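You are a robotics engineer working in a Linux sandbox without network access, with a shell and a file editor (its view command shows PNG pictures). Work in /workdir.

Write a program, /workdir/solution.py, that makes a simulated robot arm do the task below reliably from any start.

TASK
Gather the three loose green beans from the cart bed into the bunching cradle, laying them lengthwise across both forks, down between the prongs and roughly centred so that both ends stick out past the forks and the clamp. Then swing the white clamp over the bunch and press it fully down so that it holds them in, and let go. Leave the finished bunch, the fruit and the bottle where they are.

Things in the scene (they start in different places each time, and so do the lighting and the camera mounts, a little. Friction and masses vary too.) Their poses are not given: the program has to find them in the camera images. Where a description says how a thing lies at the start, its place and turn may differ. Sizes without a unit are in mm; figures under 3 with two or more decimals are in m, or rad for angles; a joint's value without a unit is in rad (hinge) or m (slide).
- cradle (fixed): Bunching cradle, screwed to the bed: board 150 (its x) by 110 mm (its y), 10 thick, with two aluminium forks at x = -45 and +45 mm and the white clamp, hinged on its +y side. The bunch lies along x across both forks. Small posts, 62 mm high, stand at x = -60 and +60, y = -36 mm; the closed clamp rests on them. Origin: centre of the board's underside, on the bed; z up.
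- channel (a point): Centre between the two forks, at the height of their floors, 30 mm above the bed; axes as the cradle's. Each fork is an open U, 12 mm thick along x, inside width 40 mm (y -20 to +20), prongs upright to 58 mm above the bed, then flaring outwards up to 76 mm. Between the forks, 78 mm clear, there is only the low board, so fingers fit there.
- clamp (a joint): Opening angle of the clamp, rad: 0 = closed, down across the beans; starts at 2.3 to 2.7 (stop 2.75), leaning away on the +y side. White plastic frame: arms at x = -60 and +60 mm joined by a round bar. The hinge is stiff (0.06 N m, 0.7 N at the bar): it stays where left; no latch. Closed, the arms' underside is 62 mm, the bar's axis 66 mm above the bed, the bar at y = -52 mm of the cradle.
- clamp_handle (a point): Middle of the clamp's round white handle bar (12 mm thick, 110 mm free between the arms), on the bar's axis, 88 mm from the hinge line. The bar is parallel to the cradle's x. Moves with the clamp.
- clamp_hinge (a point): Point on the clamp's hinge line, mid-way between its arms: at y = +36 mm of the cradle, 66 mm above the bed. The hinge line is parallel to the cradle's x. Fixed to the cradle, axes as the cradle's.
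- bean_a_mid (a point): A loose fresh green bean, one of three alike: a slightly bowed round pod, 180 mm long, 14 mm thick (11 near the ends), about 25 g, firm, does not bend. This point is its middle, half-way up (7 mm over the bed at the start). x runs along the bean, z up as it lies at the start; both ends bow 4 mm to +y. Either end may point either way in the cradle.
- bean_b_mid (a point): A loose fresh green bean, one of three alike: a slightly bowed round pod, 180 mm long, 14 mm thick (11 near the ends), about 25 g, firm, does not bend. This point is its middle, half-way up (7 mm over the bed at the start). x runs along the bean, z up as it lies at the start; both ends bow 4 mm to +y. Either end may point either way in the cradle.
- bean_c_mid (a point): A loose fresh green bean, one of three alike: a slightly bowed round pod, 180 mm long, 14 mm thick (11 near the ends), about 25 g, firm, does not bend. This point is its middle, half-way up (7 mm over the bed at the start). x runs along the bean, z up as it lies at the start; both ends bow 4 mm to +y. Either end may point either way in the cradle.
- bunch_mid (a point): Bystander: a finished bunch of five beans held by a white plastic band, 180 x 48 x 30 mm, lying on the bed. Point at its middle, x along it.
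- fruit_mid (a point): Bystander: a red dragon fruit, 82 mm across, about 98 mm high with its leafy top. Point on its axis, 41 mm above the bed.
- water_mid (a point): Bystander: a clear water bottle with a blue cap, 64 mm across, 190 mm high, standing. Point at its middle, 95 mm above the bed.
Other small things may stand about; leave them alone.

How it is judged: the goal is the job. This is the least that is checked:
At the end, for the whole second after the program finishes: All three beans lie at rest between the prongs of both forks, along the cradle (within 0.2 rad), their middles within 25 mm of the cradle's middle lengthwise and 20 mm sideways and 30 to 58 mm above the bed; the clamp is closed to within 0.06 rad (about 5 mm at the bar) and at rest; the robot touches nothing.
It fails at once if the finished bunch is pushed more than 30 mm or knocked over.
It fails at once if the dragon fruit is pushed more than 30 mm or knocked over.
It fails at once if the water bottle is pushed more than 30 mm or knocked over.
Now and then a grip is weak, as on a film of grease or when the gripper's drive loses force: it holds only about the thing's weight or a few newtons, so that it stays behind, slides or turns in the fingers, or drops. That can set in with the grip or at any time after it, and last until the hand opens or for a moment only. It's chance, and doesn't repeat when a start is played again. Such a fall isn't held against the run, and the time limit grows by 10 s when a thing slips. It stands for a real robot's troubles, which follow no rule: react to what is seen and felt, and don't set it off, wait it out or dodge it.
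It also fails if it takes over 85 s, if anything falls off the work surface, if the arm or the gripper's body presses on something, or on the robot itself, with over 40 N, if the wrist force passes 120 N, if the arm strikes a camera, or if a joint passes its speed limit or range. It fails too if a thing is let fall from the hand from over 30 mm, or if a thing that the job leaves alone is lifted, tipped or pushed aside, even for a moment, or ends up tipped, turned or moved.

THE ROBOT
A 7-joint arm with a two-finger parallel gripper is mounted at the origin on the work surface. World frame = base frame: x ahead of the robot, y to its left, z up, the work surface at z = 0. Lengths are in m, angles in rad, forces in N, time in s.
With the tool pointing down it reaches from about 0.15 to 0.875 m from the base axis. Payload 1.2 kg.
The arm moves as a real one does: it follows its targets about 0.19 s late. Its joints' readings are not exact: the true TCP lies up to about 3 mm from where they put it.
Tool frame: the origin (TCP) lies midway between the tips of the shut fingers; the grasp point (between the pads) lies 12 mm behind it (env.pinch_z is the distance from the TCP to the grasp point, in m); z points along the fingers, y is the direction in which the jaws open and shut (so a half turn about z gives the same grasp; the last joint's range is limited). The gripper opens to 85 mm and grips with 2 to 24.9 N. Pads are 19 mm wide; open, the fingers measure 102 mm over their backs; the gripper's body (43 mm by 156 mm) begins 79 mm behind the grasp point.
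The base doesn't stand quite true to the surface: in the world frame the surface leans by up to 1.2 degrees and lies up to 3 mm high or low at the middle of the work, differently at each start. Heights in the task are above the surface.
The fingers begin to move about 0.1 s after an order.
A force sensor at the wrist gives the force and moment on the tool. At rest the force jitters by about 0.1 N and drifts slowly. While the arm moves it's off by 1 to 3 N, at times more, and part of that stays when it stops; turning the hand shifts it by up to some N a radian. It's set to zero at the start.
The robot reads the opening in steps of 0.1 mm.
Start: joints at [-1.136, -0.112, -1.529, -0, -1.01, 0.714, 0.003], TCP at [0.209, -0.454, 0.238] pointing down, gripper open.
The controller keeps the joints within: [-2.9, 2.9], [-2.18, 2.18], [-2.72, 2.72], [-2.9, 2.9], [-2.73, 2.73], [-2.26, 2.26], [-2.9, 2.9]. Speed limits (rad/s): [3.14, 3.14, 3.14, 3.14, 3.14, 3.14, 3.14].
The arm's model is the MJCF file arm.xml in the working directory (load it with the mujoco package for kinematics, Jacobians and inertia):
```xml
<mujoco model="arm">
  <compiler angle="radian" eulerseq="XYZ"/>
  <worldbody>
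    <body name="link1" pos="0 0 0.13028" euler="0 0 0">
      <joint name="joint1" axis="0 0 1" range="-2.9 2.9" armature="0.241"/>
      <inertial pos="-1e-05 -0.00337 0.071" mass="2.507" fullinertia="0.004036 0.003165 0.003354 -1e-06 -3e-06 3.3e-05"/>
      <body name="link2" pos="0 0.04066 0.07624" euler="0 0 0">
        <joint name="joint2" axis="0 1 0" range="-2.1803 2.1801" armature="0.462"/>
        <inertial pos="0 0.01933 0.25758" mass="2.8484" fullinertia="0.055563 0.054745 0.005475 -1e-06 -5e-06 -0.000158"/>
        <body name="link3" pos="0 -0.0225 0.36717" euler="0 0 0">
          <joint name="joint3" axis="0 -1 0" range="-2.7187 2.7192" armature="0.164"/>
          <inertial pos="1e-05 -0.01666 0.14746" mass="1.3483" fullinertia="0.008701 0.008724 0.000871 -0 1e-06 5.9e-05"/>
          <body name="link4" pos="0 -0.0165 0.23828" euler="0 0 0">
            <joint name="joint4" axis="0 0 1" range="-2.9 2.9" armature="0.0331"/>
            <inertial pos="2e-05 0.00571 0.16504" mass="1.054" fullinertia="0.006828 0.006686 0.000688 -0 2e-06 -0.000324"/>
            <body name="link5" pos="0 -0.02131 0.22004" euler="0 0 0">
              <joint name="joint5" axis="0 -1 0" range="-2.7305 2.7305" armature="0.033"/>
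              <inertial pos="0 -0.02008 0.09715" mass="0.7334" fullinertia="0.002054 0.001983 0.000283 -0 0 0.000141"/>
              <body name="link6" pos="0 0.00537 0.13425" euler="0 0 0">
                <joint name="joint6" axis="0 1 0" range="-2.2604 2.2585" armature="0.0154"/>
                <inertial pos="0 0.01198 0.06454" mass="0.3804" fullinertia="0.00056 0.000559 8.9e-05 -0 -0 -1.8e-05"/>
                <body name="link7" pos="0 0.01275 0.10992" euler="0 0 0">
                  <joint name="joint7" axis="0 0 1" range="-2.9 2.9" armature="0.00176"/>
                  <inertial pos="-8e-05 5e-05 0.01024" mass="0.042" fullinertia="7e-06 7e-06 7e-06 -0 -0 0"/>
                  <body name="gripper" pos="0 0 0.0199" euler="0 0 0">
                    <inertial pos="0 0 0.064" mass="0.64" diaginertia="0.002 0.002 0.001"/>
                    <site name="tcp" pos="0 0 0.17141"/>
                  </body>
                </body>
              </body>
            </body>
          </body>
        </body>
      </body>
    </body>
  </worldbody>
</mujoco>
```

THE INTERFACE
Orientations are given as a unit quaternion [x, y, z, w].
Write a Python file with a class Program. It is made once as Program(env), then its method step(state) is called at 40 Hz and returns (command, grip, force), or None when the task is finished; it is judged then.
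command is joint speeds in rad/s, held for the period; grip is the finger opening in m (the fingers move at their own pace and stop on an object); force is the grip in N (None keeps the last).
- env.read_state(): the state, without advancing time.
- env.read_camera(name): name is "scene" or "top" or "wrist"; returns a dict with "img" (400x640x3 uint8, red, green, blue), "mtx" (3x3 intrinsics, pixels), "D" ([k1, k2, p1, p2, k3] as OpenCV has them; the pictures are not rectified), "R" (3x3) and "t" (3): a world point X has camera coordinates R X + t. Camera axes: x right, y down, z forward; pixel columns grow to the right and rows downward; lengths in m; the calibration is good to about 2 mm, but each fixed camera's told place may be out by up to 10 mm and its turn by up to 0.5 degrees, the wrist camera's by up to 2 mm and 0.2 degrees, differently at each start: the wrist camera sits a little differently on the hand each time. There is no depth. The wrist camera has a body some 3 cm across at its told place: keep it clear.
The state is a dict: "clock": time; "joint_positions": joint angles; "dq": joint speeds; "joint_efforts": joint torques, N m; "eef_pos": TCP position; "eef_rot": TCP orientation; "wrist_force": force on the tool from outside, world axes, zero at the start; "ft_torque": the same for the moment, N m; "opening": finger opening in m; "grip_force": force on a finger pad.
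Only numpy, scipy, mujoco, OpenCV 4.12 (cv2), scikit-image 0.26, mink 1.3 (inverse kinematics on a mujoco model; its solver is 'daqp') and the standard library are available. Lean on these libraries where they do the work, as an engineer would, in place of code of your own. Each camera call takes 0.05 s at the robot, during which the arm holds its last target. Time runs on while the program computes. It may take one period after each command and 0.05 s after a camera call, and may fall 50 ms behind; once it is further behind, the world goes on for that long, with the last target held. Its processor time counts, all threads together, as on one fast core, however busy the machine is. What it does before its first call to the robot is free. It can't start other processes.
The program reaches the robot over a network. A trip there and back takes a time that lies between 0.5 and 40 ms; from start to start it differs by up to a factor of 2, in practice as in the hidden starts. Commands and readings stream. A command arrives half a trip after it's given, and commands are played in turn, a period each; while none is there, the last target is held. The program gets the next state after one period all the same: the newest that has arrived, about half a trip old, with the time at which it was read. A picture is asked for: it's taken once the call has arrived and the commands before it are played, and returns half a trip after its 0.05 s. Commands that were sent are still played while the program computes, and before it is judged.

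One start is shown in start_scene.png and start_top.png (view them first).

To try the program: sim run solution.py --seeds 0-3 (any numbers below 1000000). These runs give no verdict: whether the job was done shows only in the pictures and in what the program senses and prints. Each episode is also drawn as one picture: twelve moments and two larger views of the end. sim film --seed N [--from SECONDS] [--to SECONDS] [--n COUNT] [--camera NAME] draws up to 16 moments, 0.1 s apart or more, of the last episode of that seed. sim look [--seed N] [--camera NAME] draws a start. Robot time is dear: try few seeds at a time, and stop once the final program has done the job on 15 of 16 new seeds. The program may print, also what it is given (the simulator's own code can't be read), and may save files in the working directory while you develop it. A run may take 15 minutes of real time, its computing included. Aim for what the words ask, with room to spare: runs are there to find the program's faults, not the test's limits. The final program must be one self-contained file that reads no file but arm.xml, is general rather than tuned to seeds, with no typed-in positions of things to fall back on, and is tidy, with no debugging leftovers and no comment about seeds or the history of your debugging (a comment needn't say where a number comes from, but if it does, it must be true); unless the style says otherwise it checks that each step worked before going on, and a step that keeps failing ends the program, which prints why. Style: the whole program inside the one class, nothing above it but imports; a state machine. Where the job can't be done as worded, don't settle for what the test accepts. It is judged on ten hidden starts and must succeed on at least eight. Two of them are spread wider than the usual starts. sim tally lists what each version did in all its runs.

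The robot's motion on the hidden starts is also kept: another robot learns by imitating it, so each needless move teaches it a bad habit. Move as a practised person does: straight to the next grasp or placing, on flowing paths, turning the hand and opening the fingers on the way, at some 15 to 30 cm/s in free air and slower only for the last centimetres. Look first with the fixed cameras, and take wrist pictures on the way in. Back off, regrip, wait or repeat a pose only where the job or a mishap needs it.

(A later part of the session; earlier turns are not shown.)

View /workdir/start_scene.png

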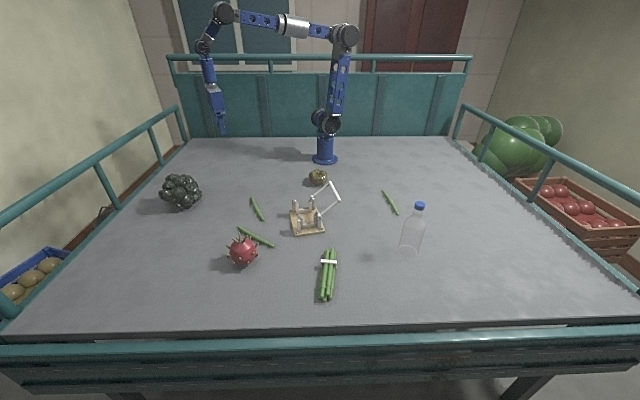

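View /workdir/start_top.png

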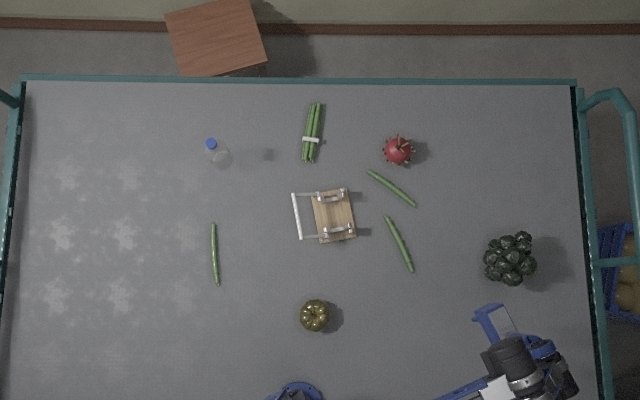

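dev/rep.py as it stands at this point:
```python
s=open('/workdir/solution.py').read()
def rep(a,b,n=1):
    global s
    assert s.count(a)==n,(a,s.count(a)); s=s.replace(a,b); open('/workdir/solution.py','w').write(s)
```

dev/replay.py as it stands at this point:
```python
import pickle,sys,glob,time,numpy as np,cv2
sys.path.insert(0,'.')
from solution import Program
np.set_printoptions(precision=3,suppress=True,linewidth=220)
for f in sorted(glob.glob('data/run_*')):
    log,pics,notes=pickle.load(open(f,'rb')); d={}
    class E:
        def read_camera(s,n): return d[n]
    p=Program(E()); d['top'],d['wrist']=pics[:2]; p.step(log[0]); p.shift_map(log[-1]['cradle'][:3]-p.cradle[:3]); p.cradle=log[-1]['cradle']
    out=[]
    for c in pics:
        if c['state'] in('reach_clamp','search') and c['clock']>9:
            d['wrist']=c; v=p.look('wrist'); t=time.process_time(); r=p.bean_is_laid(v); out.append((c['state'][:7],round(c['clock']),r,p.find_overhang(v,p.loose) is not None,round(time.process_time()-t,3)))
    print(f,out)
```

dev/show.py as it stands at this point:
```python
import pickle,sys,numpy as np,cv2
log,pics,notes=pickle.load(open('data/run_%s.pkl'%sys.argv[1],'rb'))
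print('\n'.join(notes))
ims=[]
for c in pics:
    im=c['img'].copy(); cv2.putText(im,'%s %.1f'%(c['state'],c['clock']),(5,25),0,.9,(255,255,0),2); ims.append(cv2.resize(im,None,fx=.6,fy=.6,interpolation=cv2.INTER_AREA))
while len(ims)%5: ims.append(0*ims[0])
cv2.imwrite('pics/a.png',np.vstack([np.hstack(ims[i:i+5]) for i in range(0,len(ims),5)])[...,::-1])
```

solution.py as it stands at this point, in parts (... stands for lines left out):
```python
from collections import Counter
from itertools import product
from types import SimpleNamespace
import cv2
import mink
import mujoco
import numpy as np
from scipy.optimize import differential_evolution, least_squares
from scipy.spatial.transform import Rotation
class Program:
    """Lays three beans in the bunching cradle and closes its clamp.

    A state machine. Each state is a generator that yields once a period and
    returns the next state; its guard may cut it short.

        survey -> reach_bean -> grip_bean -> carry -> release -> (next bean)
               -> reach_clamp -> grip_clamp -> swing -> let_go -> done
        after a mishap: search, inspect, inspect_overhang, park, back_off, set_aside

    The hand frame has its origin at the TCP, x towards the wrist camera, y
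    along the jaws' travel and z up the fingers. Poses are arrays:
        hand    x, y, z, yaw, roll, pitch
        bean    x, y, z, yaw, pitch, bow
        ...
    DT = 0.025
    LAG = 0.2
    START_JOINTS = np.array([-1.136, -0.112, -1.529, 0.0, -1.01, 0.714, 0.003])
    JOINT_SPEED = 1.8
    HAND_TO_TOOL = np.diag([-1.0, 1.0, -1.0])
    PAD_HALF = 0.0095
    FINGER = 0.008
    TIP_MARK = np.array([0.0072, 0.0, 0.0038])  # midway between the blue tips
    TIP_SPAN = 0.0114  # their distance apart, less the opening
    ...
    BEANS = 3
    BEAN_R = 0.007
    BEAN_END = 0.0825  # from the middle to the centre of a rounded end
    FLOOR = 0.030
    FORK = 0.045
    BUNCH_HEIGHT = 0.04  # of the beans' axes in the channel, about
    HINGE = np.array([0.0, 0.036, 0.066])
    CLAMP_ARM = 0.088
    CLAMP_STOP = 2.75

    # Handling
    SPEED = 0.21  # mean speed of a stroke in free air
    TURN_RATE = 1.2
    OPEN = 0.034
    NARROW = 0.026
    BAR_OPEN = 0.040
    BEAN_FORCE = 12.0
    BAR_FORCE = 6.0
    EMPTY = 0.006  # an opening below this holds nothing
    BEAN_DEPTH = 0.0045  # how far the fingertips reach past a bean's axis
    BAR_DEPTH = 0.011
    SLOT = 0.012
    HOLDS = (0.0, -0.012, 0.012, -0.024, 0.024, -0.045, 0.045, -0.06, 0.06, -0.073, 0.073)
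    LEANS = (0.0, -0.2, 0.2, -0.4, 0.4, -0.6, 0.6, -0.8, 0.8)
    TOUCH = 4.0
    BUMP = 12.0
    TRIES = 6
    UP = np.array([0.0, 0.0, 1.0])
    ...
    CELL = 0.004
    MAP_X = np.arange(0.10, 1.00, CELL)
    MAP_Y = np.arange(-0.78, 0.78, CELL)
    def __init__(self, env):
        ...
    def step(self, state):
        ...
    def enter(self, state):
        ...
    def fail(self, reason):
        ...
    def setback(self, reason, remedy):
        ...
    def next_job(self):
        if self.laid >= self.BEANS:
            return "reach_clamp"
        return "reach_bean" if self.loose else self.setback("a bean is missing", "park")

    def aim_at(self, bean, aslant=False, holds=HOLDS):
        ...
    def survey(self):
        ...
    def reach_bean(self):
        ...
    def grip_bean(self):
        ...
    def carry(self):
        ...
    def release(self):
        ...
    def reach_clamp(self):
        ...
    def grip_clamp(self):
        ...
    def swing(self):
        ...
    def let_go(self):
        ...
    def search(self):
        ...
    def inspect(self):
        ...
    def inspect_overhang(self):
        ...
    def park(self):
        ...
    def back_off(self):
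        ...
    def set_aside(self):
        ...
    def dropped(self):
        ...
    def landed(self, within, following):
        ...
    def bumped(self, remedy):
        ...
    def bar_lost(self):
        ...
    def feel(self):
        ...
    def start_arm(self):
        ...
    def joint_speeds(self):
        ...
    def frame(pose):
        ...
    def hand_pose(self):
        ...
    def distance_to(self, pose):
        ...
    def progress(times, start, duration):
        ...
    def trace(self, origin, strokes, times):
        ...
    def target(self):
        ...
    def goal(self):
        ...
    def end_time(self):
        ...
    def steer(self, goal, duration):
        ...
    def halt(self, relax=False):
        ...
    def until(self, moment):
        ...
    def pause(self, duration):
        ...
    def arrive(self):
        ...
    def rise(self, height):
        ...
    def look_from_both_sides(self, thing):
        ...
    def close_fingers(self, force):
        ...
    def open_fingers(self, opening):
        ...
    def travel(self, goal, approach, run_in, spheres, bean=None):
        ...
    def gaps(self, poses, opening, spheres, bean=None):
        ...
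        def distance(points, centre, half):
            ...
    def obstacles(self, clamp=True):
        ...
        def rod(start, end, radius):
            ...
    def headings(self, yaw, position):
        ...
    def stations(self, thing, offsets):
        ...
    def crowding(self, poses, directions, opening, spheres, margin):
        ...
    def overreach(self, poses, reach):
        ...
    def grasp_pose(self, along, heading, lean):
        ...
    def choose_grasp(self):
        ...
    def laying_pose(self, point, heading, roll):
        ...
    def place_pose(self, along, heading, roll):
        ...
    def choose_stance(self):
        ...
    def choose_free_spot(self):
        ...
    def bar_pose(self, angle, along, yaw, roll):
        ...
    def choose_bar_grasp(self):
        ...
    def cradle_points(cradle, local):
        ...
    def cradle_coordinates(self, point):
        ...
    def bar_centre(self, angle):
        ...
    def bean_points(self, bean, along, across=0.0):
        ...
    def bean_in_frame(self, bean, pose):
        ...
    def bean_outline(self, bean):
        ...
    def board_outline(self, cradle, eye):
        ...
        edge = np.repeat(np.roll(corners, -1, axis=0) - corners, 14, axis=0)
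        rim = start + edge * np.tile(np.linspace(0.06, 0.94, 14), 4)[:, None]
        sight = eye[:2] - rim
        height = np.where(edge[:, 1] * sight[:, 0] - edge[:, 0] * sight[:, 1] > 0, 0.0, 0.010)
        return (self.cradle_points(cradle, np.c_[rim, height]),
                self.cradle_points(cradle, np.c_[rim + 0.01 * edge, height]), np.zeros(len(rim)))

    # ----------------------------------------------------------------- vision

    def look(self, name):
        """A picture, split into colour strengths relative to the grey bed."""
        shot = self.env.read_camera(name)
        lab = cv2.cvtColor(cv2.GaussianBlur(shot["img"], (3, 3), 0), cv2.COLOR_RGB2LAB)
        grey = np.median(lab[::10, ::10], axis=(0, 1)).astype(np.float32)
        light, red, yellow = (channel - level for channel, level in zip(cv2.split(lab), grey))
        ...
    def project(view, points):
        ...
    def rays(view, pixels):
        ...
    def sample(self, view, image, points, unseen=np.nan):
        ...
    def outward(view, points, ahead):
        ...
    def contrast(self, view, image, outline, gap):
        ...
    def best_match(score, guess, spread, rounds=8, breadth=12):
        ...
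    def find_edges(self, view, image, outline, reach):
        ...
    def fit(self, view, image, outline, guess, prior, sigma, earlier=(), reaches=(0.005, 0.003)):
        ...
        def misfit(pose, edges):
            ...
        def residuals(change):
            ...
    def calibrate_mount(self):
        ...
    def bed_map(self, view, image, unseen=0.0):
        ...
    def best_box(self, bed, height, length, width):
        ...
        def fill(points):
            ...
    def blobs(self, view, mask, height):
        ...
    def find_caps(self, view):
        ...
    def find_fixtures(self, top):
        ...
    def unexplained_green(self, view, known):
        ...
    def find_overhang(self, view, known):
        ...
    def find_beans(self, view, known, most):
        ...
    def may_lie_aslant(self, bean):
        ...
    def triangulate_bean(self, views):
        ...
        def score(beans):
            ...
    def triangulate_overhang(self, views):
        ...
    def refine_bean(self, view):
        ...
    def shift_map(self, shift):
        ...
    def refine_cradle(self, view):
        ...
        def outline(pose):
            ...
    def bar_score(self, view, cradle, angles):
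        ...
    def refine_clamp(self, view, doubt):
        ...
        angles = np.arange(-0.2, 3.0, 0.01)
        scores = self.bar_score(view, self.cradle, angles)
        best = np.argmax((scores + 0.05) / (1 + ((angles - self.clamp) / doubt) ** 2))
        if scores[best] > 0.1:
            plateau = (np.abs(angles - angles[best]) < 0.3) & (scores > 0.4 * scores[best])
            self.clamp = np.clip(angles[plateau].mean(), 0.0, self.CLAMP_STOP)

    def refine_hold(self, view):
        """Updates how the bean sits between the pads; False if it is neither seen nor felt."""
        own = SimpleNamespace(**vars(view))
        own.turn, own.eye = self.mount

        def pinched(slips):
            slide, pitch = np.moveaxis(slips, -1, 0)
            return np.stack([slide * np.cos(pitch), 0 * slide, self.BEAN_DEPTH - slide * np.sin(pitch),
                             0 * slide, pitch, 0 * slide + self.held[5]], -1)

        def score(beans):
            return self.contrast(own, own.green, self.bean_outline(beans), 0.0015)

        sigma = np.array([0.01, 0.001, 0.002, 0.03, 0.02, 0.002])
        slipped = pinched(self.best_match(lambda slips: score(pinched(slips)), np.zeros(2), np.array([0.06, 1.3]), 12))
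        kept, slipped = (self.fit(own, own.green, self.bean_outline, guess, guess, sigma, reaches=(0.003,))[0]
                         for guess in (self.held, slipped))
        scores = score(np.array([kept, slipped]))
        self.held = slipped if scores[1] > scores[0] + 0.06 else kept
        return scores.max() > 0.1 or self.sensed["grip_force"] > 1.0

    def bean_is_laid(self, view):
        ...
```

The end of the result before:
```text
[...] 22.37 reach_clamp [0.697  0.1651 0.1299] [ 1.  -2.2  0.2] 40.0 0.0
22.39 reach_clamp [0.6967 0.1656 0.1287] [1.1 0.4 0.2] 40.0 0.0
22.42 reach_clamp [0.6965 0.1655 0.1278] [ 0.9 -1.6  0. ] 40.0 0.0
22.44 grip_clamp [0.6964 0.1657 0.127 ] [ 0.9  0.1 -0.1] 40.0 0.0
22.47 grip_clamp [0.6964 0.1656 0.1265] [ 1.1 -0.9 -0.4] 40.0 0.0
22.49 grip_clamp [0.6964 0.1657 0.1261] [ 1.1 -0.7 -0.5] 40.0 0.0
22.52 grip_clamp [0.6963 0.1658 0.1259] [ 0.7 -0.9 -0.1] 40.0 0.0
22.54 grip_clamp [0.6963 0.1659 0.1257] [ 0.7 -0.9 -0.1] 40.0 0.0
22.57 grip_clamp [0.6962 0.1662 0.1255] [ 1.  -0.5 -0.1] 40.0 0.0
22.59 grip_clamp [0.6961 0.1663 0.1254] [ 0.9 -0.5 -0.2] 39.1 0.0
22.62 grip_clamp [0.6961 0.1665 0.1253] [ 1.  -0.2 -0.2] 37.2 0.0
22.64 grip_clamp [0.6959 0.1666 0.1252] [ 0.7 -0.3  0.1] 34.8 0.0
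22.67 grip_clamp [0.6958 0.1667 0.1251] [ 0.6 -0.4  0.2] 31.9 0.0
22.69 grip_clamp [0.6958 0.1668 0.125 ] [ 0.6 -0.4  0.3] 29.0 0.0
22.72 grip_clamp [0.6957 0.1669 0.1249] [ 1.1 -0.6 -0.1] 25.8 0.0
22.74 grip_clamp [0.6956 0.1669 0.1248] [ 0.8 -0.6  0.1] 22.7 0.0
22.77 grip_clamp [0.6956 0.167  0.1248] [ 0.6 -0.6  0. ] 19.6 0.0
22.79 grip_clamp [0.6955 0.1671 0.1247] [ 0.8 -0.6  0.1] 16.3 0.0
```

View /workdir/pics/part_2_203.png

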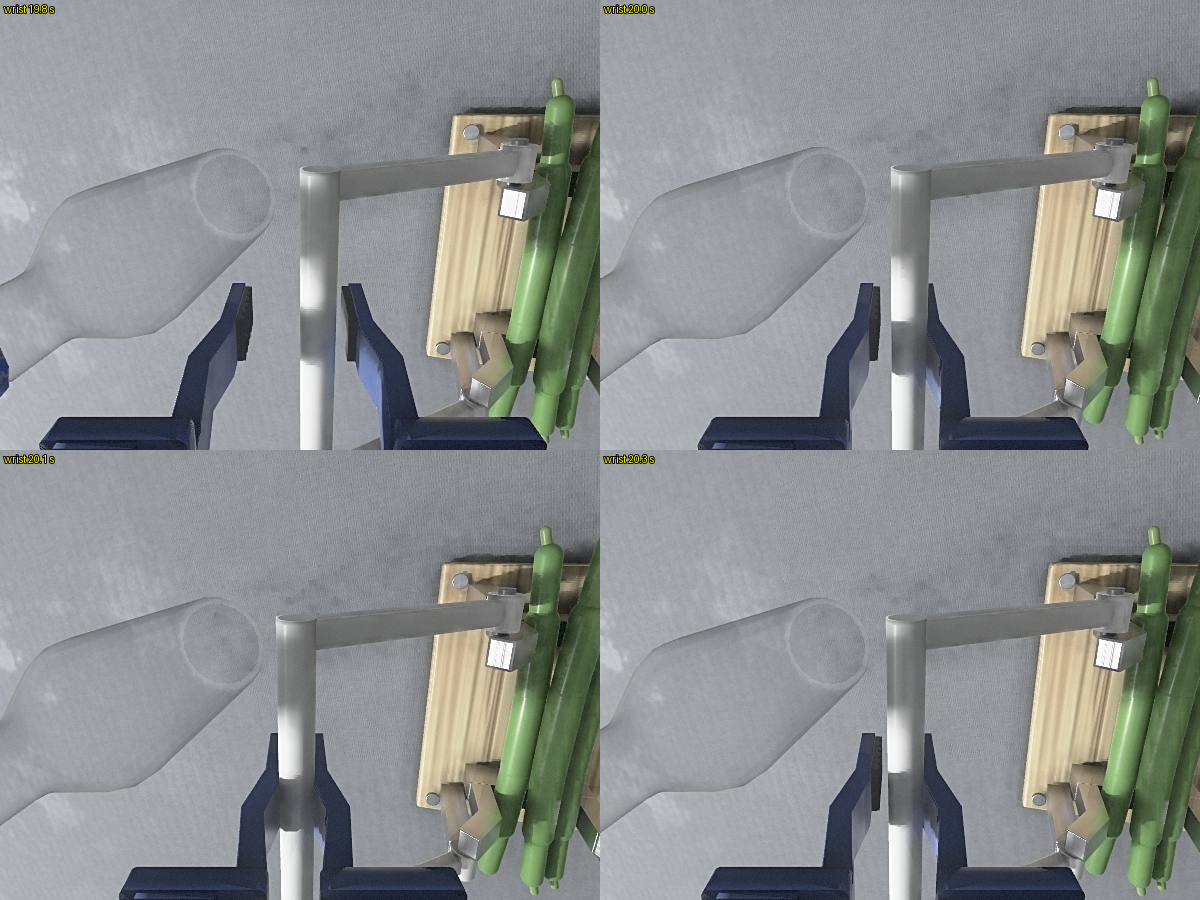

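```bash
cd /workdir && cat > dev/clampdata.py <<'E'
import pickle,sys,glob,numpy as np,cv2
sys.path.insert(0,'.')
from solution import Program
np.set_printoptions(precision=3,suppress=True,linewidth=220)
def runs(ids=None):
    for f in sorted(glob.glob('data/run_*')):
        if ids and not any(i in f for i in ids): continue
        log,pics,notes=pickle.load(open(f,'rb')); d={}
        class E:
            def read_camera(s,n): return d[n]
        p=Program(E()); d['top'],d['wrist']=pics[:2]
        for c in pics:
            if c['name']=='scene': d['scene']=c
        p.step(log[0]); top_clamp=p.clamp; p.shift_map(log[-1]['cradle'][:3]-p.cradle[:3]); p.cradle=log[-1]['cradle']
        views=[]
        for c in pics:
            d[c['name']]=c; v=p.look(c['name']); v.c=c; views.append(v)
        yield f,p,views,top_clamp,notes,log
if __name__=='__main__':
    tiles=[]
    for f,p,views,tc,notes,log in runs(sys.argv[1:]):
        print(f,tc,[n for n in notes if ' clamp ' in n])
        for v in views:
            if v.c['state'] in ('reach_clamp','back_off') or v.c['state']=='carry':
                A=np.arange(2.1,2.85,0.05)
                print(v.c['state'],round(v.c['clock'],1),p.cradle_coordinates(v.eye),p.bar_score(v,p.cradle,A).round(2))
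                im=v.c['img'].copy()
                for a,col in((2.3,(255,0,0)),(2.5,(0,255,0)),(2.7,(0,0,255))):
                    b=p.bar_centre(np.array(a)); s=np.array([.06,0,0])
                    u=np.c_[p.project(v,p.cradle_points(p.cradle,np.array([p.HINGE-s,b-s,b+s,p.HINGE+s])))]
                    cv2.polylines(im,[np.int32(u)],False,col,1,cv2.LINE_AA)
                cv2.putText(im,'%s %.1f'%(v.c['state'],v.c['clock']),(5,25),0,.9,(255,255,0),2); tiles.append(im)
    tiles=tiles[-6:]
    while len(tiles)%2: tiles.append(0*tiles[0])
    cv2.imwrite('pics/a.png',np.vstack([np.hstack(tiles[i:i+2]) for i in range(0,len(tiles),2)])[...,::-1])
E
python dev/clampdata.py 18784
```

View /workdir/pics/a.png

```text
data/run_18784.pkl 2.5300000000000002 ['18.97   clamp 2.53 2.72', '21.23   clamp 2.71 2.25', '21.78   clamp 2.25 2.25', '25.77   clamp 0.00 0.00']
carry 5.2 [ 0.074 -0.036  0.269] [0. 0. 0. 0. 0. 0. 0. 0. 0. 0. 0. 0. 0. 0. 0.]
carry 5.7 [0.081 0.013 0.251] [-0.06 -0.08 -0.08 -0.07 -0.06  0.02  0.03  0.01  0.03  0.04  0.   -0.03 -0.07 -0.1  -0.1 ]
carry 11.1 [0.054 0.02  0.297] [ 0.01 -0.09 -0.1  -0.1  -0.1   0.14  0.25  0.35  0.36  0.38  0.4   0.43  0.43  0.44  0.49]
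carry 16.9 [ 0.087 -0.028  0.281] [-0.06 -0.05 -0.05 -0.04 -0.02 -0.01  0.    0.   -0.   -0.02 -0.03 -0.04 -0.05 -0.05 -0.06]
reach_clamp 19.0 [0.082 0.05  0.286] [-0.06  0.04 -0.09 -0.1  -0.1  -0.04  0.14  0.18  0.22  0.17  0.36  0.44  0.4   0.31  0.32]
back_off 21.2 [0.082 0.08  0.337] [-0.08 -0.04  0.55  0.66  0.71 -0.1  -0.1  -0.1  -0.1  -0.04 -0.03 -0.02 -0.02 -0.01 -0.01]
reach_clamp 21.8 [0.082 0.085 0.325] [-0.1  -0.1   0.59  0.74  0.76 -0.1  -0.1  -0.1  -0.1  -0.03 -0.03 -0.02 -0.01 -0.02 -0.01]
```

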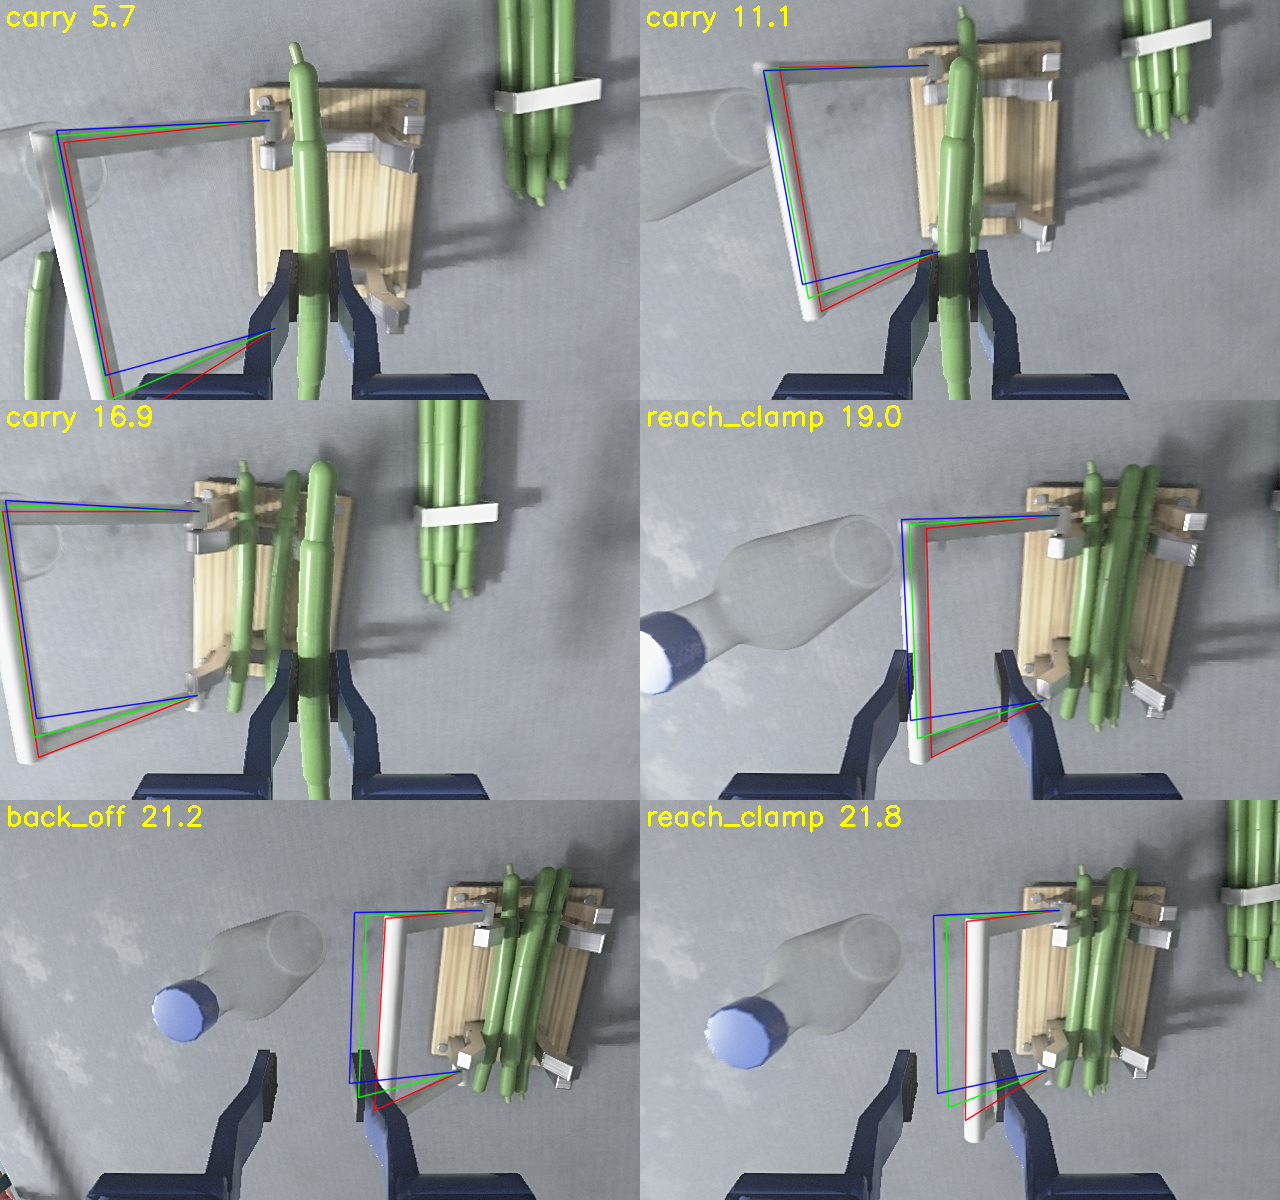

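```bash
cd /workdir && cat > dev/c2.py <<'E'
import sys; sys.path.insert(0,'dev')
from clampdata import *
tiles=[]
for f,p,views,tc,notes,log in runs(['18784','18781','5184','6386','6388','6389','6390','13839','25900','32502','32503','6857']):
    v=[v for v in views if v.c['state']=='reach_clamp'][-1 if '18784' not in f else 0]
    print(f,round(tc,2),[n for n in notes if ' clamp ' in n or ' bar ' in n],p.cradle_coordinates(v.eye))
    im=v.c['img'].copy()
    for a,col in((2.3,(255,0,0)),(2.7,(0,0,255))):
        b=p.bar_centre(np.array(a)); s=np.array([.065,0,0])
        for u in np.c_[p.project(v,p.cradle_points(p.cradle,np.array([b-s,b+s])))]: cv2.circle(im,tuple(np.int32(u)),3,col,-1)
    cv2.putText(im,f[9:-4],(5,25),0,.9,(255,255,0),2); tiles.append(im)
cv2.imwrite('pics/a.png',np.vstack([np.hstack(tiles[i:i+3]) for i in range(0,len(tiles),3)])[...,::-1])
E
python dev/c2.py
```

View /workdir/pics/a.png

```text
data/run_13839.pkl 2.65 ['28.80   bar [0.   0.19 0.  ]', '29.81   clamp 2.65 2.75', '34.09   clamp 0.00 0.00'] [0.077 0.098 0.287]
data/run_18781.pkl 2.57 ['17.70   bar [0.     0.0598 0.    ]', '18.62   clamp 2.57 2.60', '23.18   clamp 0.00 0.00'] [0.083 0.093 0.288]
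data/run_18784.pkl 2.53 ['18.09   bar [ 0.     -0.1927  0.25  ]', '18.97   clamp 2.53 2.72', '21.23   clamp 2.71 2.25', '21.23   bar [ 0.     -0.1922  0.    ]', '21.78   clamp 2.25 2.25', '25.77   clamp 0.00 0.00'] [0.082 0.05  0.286]
data/run_25900.pkl 2.75 ['30.96   bar [0.     0.1953 0.    ]', '32.00   clamp 2.75 2.75', '34.89   clamp 1.33 1.83', '34.89   bar [0.     0.1957 0.    ]', '35.43   clamp 1.83 1.82', '39.36   clamp 0.00 0.00'] [0.084 0.043 0.335]
data/run_32502.pkl 2.33 ['30.32   bar [ 0.     -0.1567  0.    ]', '31.23   clamp 2.33 2.32', '35.71   clamp 0.00 0.00'] [0.081 0.081 0.3  ]
data/run_32503.pkl 2.61 ['17.70   bar [ 0.     -0.2928  0.    ]', '18.62   clamp 2.61 2.55', '23.36   clamp 0.00 0.01'] [0.082 0.098 0.3  ]
data/run_5184.pkl 2.39 ['18.44   bar [0.     0.0533 0.    ]', '19.45   clamp 2.39 2.40', '24.15   clamp 0.00 0.00'] [0.082 0.083 0.297]
data/run_6386.pkl 2.39 ['19.12   bar [ 0.     -0.3419  0.    ]', '20.12   clamp 2.39 2.38', '24.48   clamp 0.00 0.00'] [0.079 0.091 0.301]
data/run_6388.pkl 2.41 ['26.82   bar [ 0.     -0.3349  0.    ]', '27.83   clamp 2.41 2.44', '32.28   clamp 0.00 0.02'] [0.086 0.086 0.299]
data/run_6389.pkl 2.45 ['19.68   bar [ 0.     -0.1946  0.    ]', '20.68   clamp 2.45 2.45', '25.39   clamp 0.00 0.00'] [0.083 0.086 0.296]
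data/run_6390.pkl 2.33 ['22.42   bar [0.   0.22 0.  ]', '23.37   clamp 2.33 2.33', '27.73   clamp 0.00 0.07'] [0.082 0.081 0.308]
data/run_6857.pkl 2.75 ['30.34   bar [0.     0.1973 0.    ]', '31.27   clamp 2.75 2.75', '35.61   clamp 0.00 0.01'] [0.083 0.101 0.275]
```

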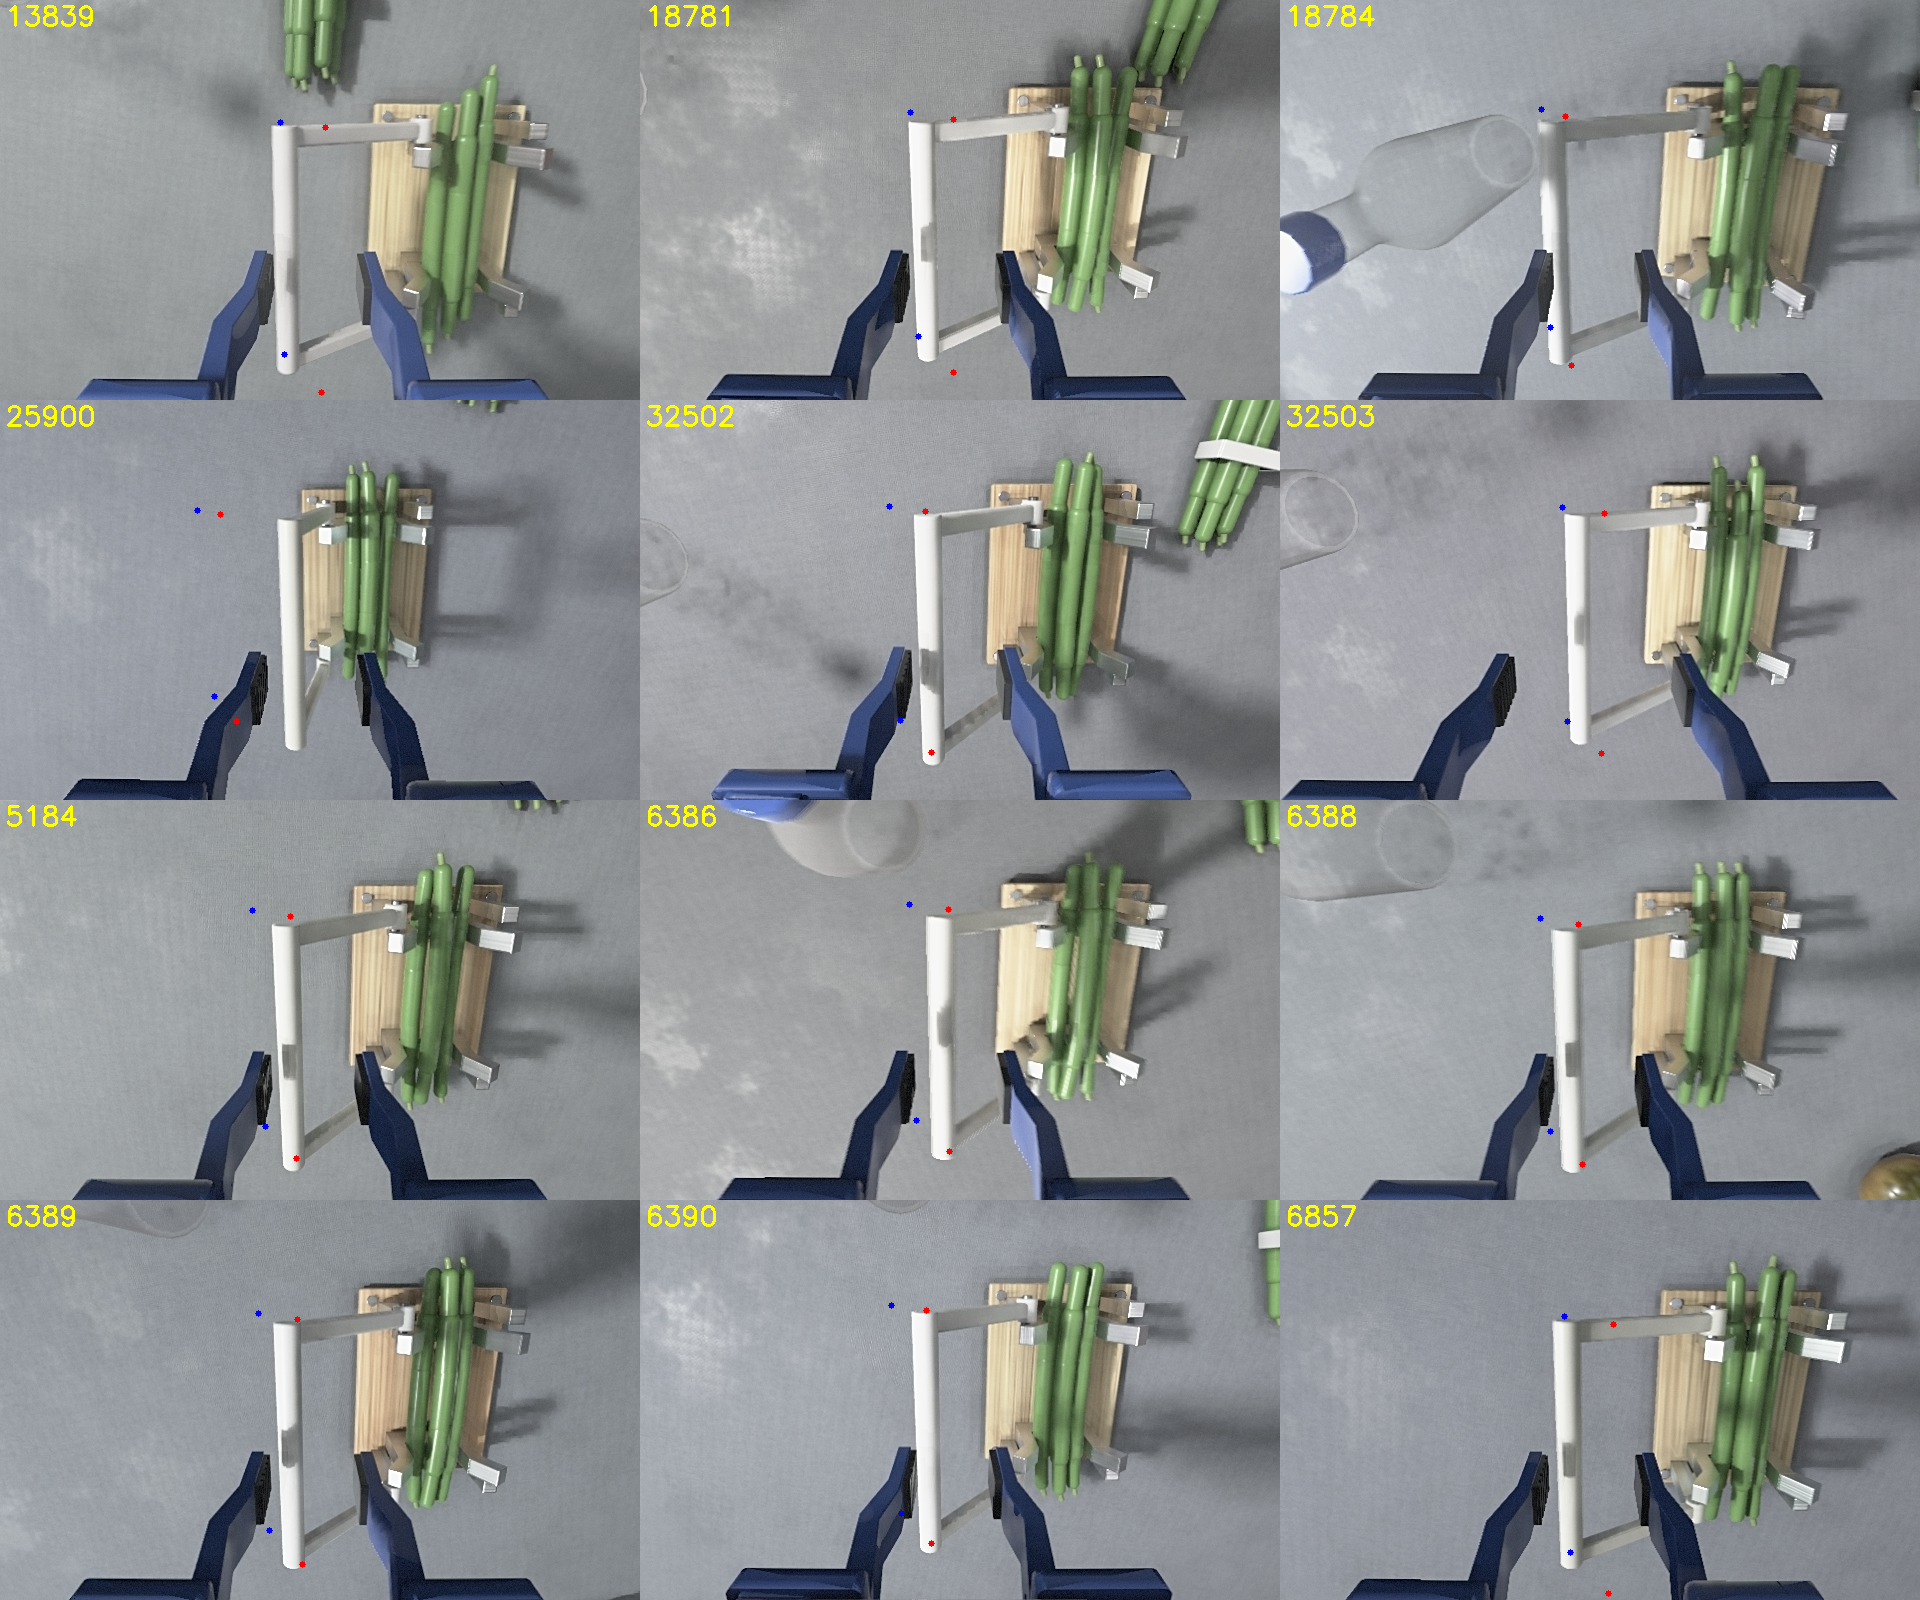

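```bash
cd /workdir && python - <<'E'
import sys; sys.path.insert(0,'dev')
from rep import rep
rep('''    # ----------------------------------------------------------------- vision
''','''    def bar_outline(self, pose):
        """The bar's flanks and the upper rims of its ends; the pose is the cradle's and the clamp's angle."""
        flank = [(x, 0.0, 0.0) for x in np.linspace(-0.05, 0.05, 7)]
        rim = [(self.BAR_END, self.BAR_R * np.sin(a), self.BAR_R * np.cos(a)) for a in np.linspace(-0.4, 0.4, 4)]
        half, ahead = np.array(flank + rim), np.array([(1e-3, 0, 0)] * len(flank) + [(0, 1e-3, 0)] * len(rim))
        local = np.r_[half, half * (-1, -1, 1)] + self.bar_centre(pose[..., 4:5])
        radii = np.tile([self.BAR_R] * len(flank) + [0.0] * len(rim), 2)
        return self.cradle_points(pose, local), self.cradle_points(pose, local + np.r_[ahead, -ahead]), radii

    # ----------------------------------------------------------------- vision
''')
rep('''    CLAMP_STOP = 2.75
''','''    CLAMP_STOP = 2.75
    BAR_R = 0.006
    BAR_END = 0.064
''')
rep('''    def refine_hold(self, view):
''','''    def refine_bar(self, view):
        """Seen along its arc, the bar shows its height only by where its ends are."""
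        prior = np.r_[self.cradle, self.clamp]
        sigma = np.array([0.003, 0.002, 0.001, 0.01, 0.25])

        def score(poses):
            return (self.contrast(view, view.white, self.bar_outline(poses), 0.003)
                    - 0.005 * (((poses - prior) / sigma) ** 2).sum(-1))

        guess = self.best_match(score, prior, 2 * sigma, rounds=25)
        pose, _, share = self.fit(view, view.white, self.bar_outline, guess, prior, sigma, reaches=(0.004, 0.004))
        self.dbg = guess, pose, share
        if share > 0.3:
            self.cradle, self.clamp = pose[:4], np.clip(pose[4], 0.0, self.CLAMP_STOP)

    def refine_hold(self, view):
''')
E
cat > dev/c3.py <<'E'
import sys,time; sys.path.insert(0,'dev')
from clampdata import *
tiles=[]
for f,p,views,tc,notes,log in runs():
  c0=p.cradle.copy(); p.clamp=tc
  for v in [v for v in views if v.c['state']=='reach_clamp']:
    if p.cradle_coordinates(v.eye)[1]<0.035: continue
    p.cradle=c0.copy(); p.refine_clamp(v,0.3); a=p.clamp; t=time.process_time(); p.refine_bar(v); t=time.process_time()-t
    g,pose,share=p.dbg
    print(f[9:-4],'%.1f'%v.c['clock'],'top %.2f coarse %.2f guess %.2f fit %.2f'%(tc,a,g[4],pose[4]),'d',((pose[:3]-c0[:3])*1e3).round(1),'%.3f'%(pose[3]-c0[3]),'share %.2f t %.3f'%(share,t))
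    im=cv2.resize(v.c['img'],None,fx=1.5,fy=1.5)
    pts,ah,r=p.bar_outline(pose); q=pts+p.outward(v,pts,ah)*r[:,None]
    U=np.c_[p.project(v,q)]*1.5+.25
    for u in U: cv2.circle(im,tuple(np.int32(u.round())),1,(255,0,0),-1)
    x=int(U[:,0].mean()); im=im[130:,x-75:x+75].copy()
    cv2.putText(im,f[9:-4],(5,20),0,.6,(255,255,0),2); tiles.append(im)
while len(tiles)%10: tiles.append(0*tiles[0])
cv2.imwrite('pics/a.png',np.vstack([np.hstack(tiles[i:i+10]) for i in range(0,len(tiles),10)])[...,::-1])
E
OMP_NUM_THREADS=1 python dev/c3.py
```

View /workdir/pics/a.png

```text
13839 29.4 top 2.65 coarse 2.69 guess 2.84 fit 3.27 d [-0.3 19.4 -0.1] -0.001 share 0.82 t 0.042
13839 29.8 top 2.65 coarse 2.74 guess 2.98 fit 3.24 d [-2.5 -4.2 -0. ] -0.003 share 0.68 t 0.042
18781 18.6 top 2.57 coarse 2.60 guess 2.55 fit 2.53 d [-1.4  3.   0.2] -0.000 share 0.77 t 0.033
18784 19.0 top 2.53 coarse 2.70 guess 2.46 fit 2.42 d [0.2 6.9 0.2] 0.002 share 0.45 t 0.038
18784 21.8 top 2.53 coarse 2.25 guess 2.28 fit 2.21 d [-0.9  3.6  0.3] -0.000 share 0.68 t 0.034
20172 26.3 top 2.75 coarse 2.75 guess 2.68 fit 2.62 d [-0.7  5.7  0.1] -0.001 share 0.77 t 0.035
20173 37.6 top 2.65 coarse 2.66 guess 2.76 fit 2.78 d [-1.   3.   0.1] -0.000 share 0.55 t 0.037
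20173 37.9 top 2.65 coarse 2.72 guess 2.85 fit 3.12 d [-2.3 -5.6 -0.1] -0.003 share 0.77 t 0.036
25898 20.0 top 2.65 coarse 2.72 guess 2.88 fit 3.15 d [-0.8 -5.5 -0.1] -0.005 share 0.73 t 0.038
25900 31.6 top 2.75 coarse 2.63 guess 2.79 fit 2.79 d [-4.2  4.   1.9] -0.007 share 0.09 t 0.032
25900 32.0 top 2.75 coarse 2.75 guess 2.63 fit 2.62 d [-0.2  5.1  0.1] 0.000 share 0.73 t 0.037
25900 35.4 top 2.75 coarse 1.82 guess 1.82 fit 1.83 d [0.9 0.7 0.9] -0.001 share 0.64 t 0.030
32502 31.2 top 2.33 coarse 2.32 guess 2.29 fit 2.24 d [1.5 5.  0.3] 0.001 share 0.73 t 0.035
32503 18.6 top 2.61 coarse 2.55 guess 2.55 fit 2.51 d [-0.3  1.   0.1] 0.001 share 0.73 t 0.035
5184 19.4 top 2.39 coarse 2.37 guess 2.36 fit 2.31 d [-2.3  4.4  0.2] 0.003 share 0.73 t 0.037
6386 19.8 top 2.39 coarse 2.60 guess 2.62 fit 2.60 d [-4.1  2.4  0.1] 0.008 share 0.82 t 0.034
6386 20.1 top 2.39 coarse 2.39 guess 2.39 fit 2.33 d [-0.7  3.   0.2] 0.003 share 0.91 t 0.033
6388 27.4 top 2.41 coarse 2.65 guess 2.61 fit 2.70 d [-3.9  4.5  0. ] 0.007 share 0.82 t 0.037
6388 27.8 top 2.41 coarse 2.43 guess 2.39 fit 2.32 d [1.4 6.5 0.2] -0.000 share 0.82 t 0.035
6389 20.7 top 2.45 coarse 2.42 guess 2.42 fit 2.36 d [0.4 3.6 0.2] 0.000 share 0.73 t 0.037
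6390 23.4 top 2.33 coarse 2.34 guess 2.32 fit 2.25 d [-0.   6.1  0.2] 0.002 share 0.73 t 0.036
6857 31.3 top 2.75 coarse 2.75 guess 2.64 fit 2.62 d [-0.6  5.   0.1] 0.000 share 0.68 t 0.037
6858 31.1 top 2.33 coarse 2.31 guess 2.31 fit 2.23 d [1.3 4.3 0.3] 0.001 share 0.68 t 0.037
```

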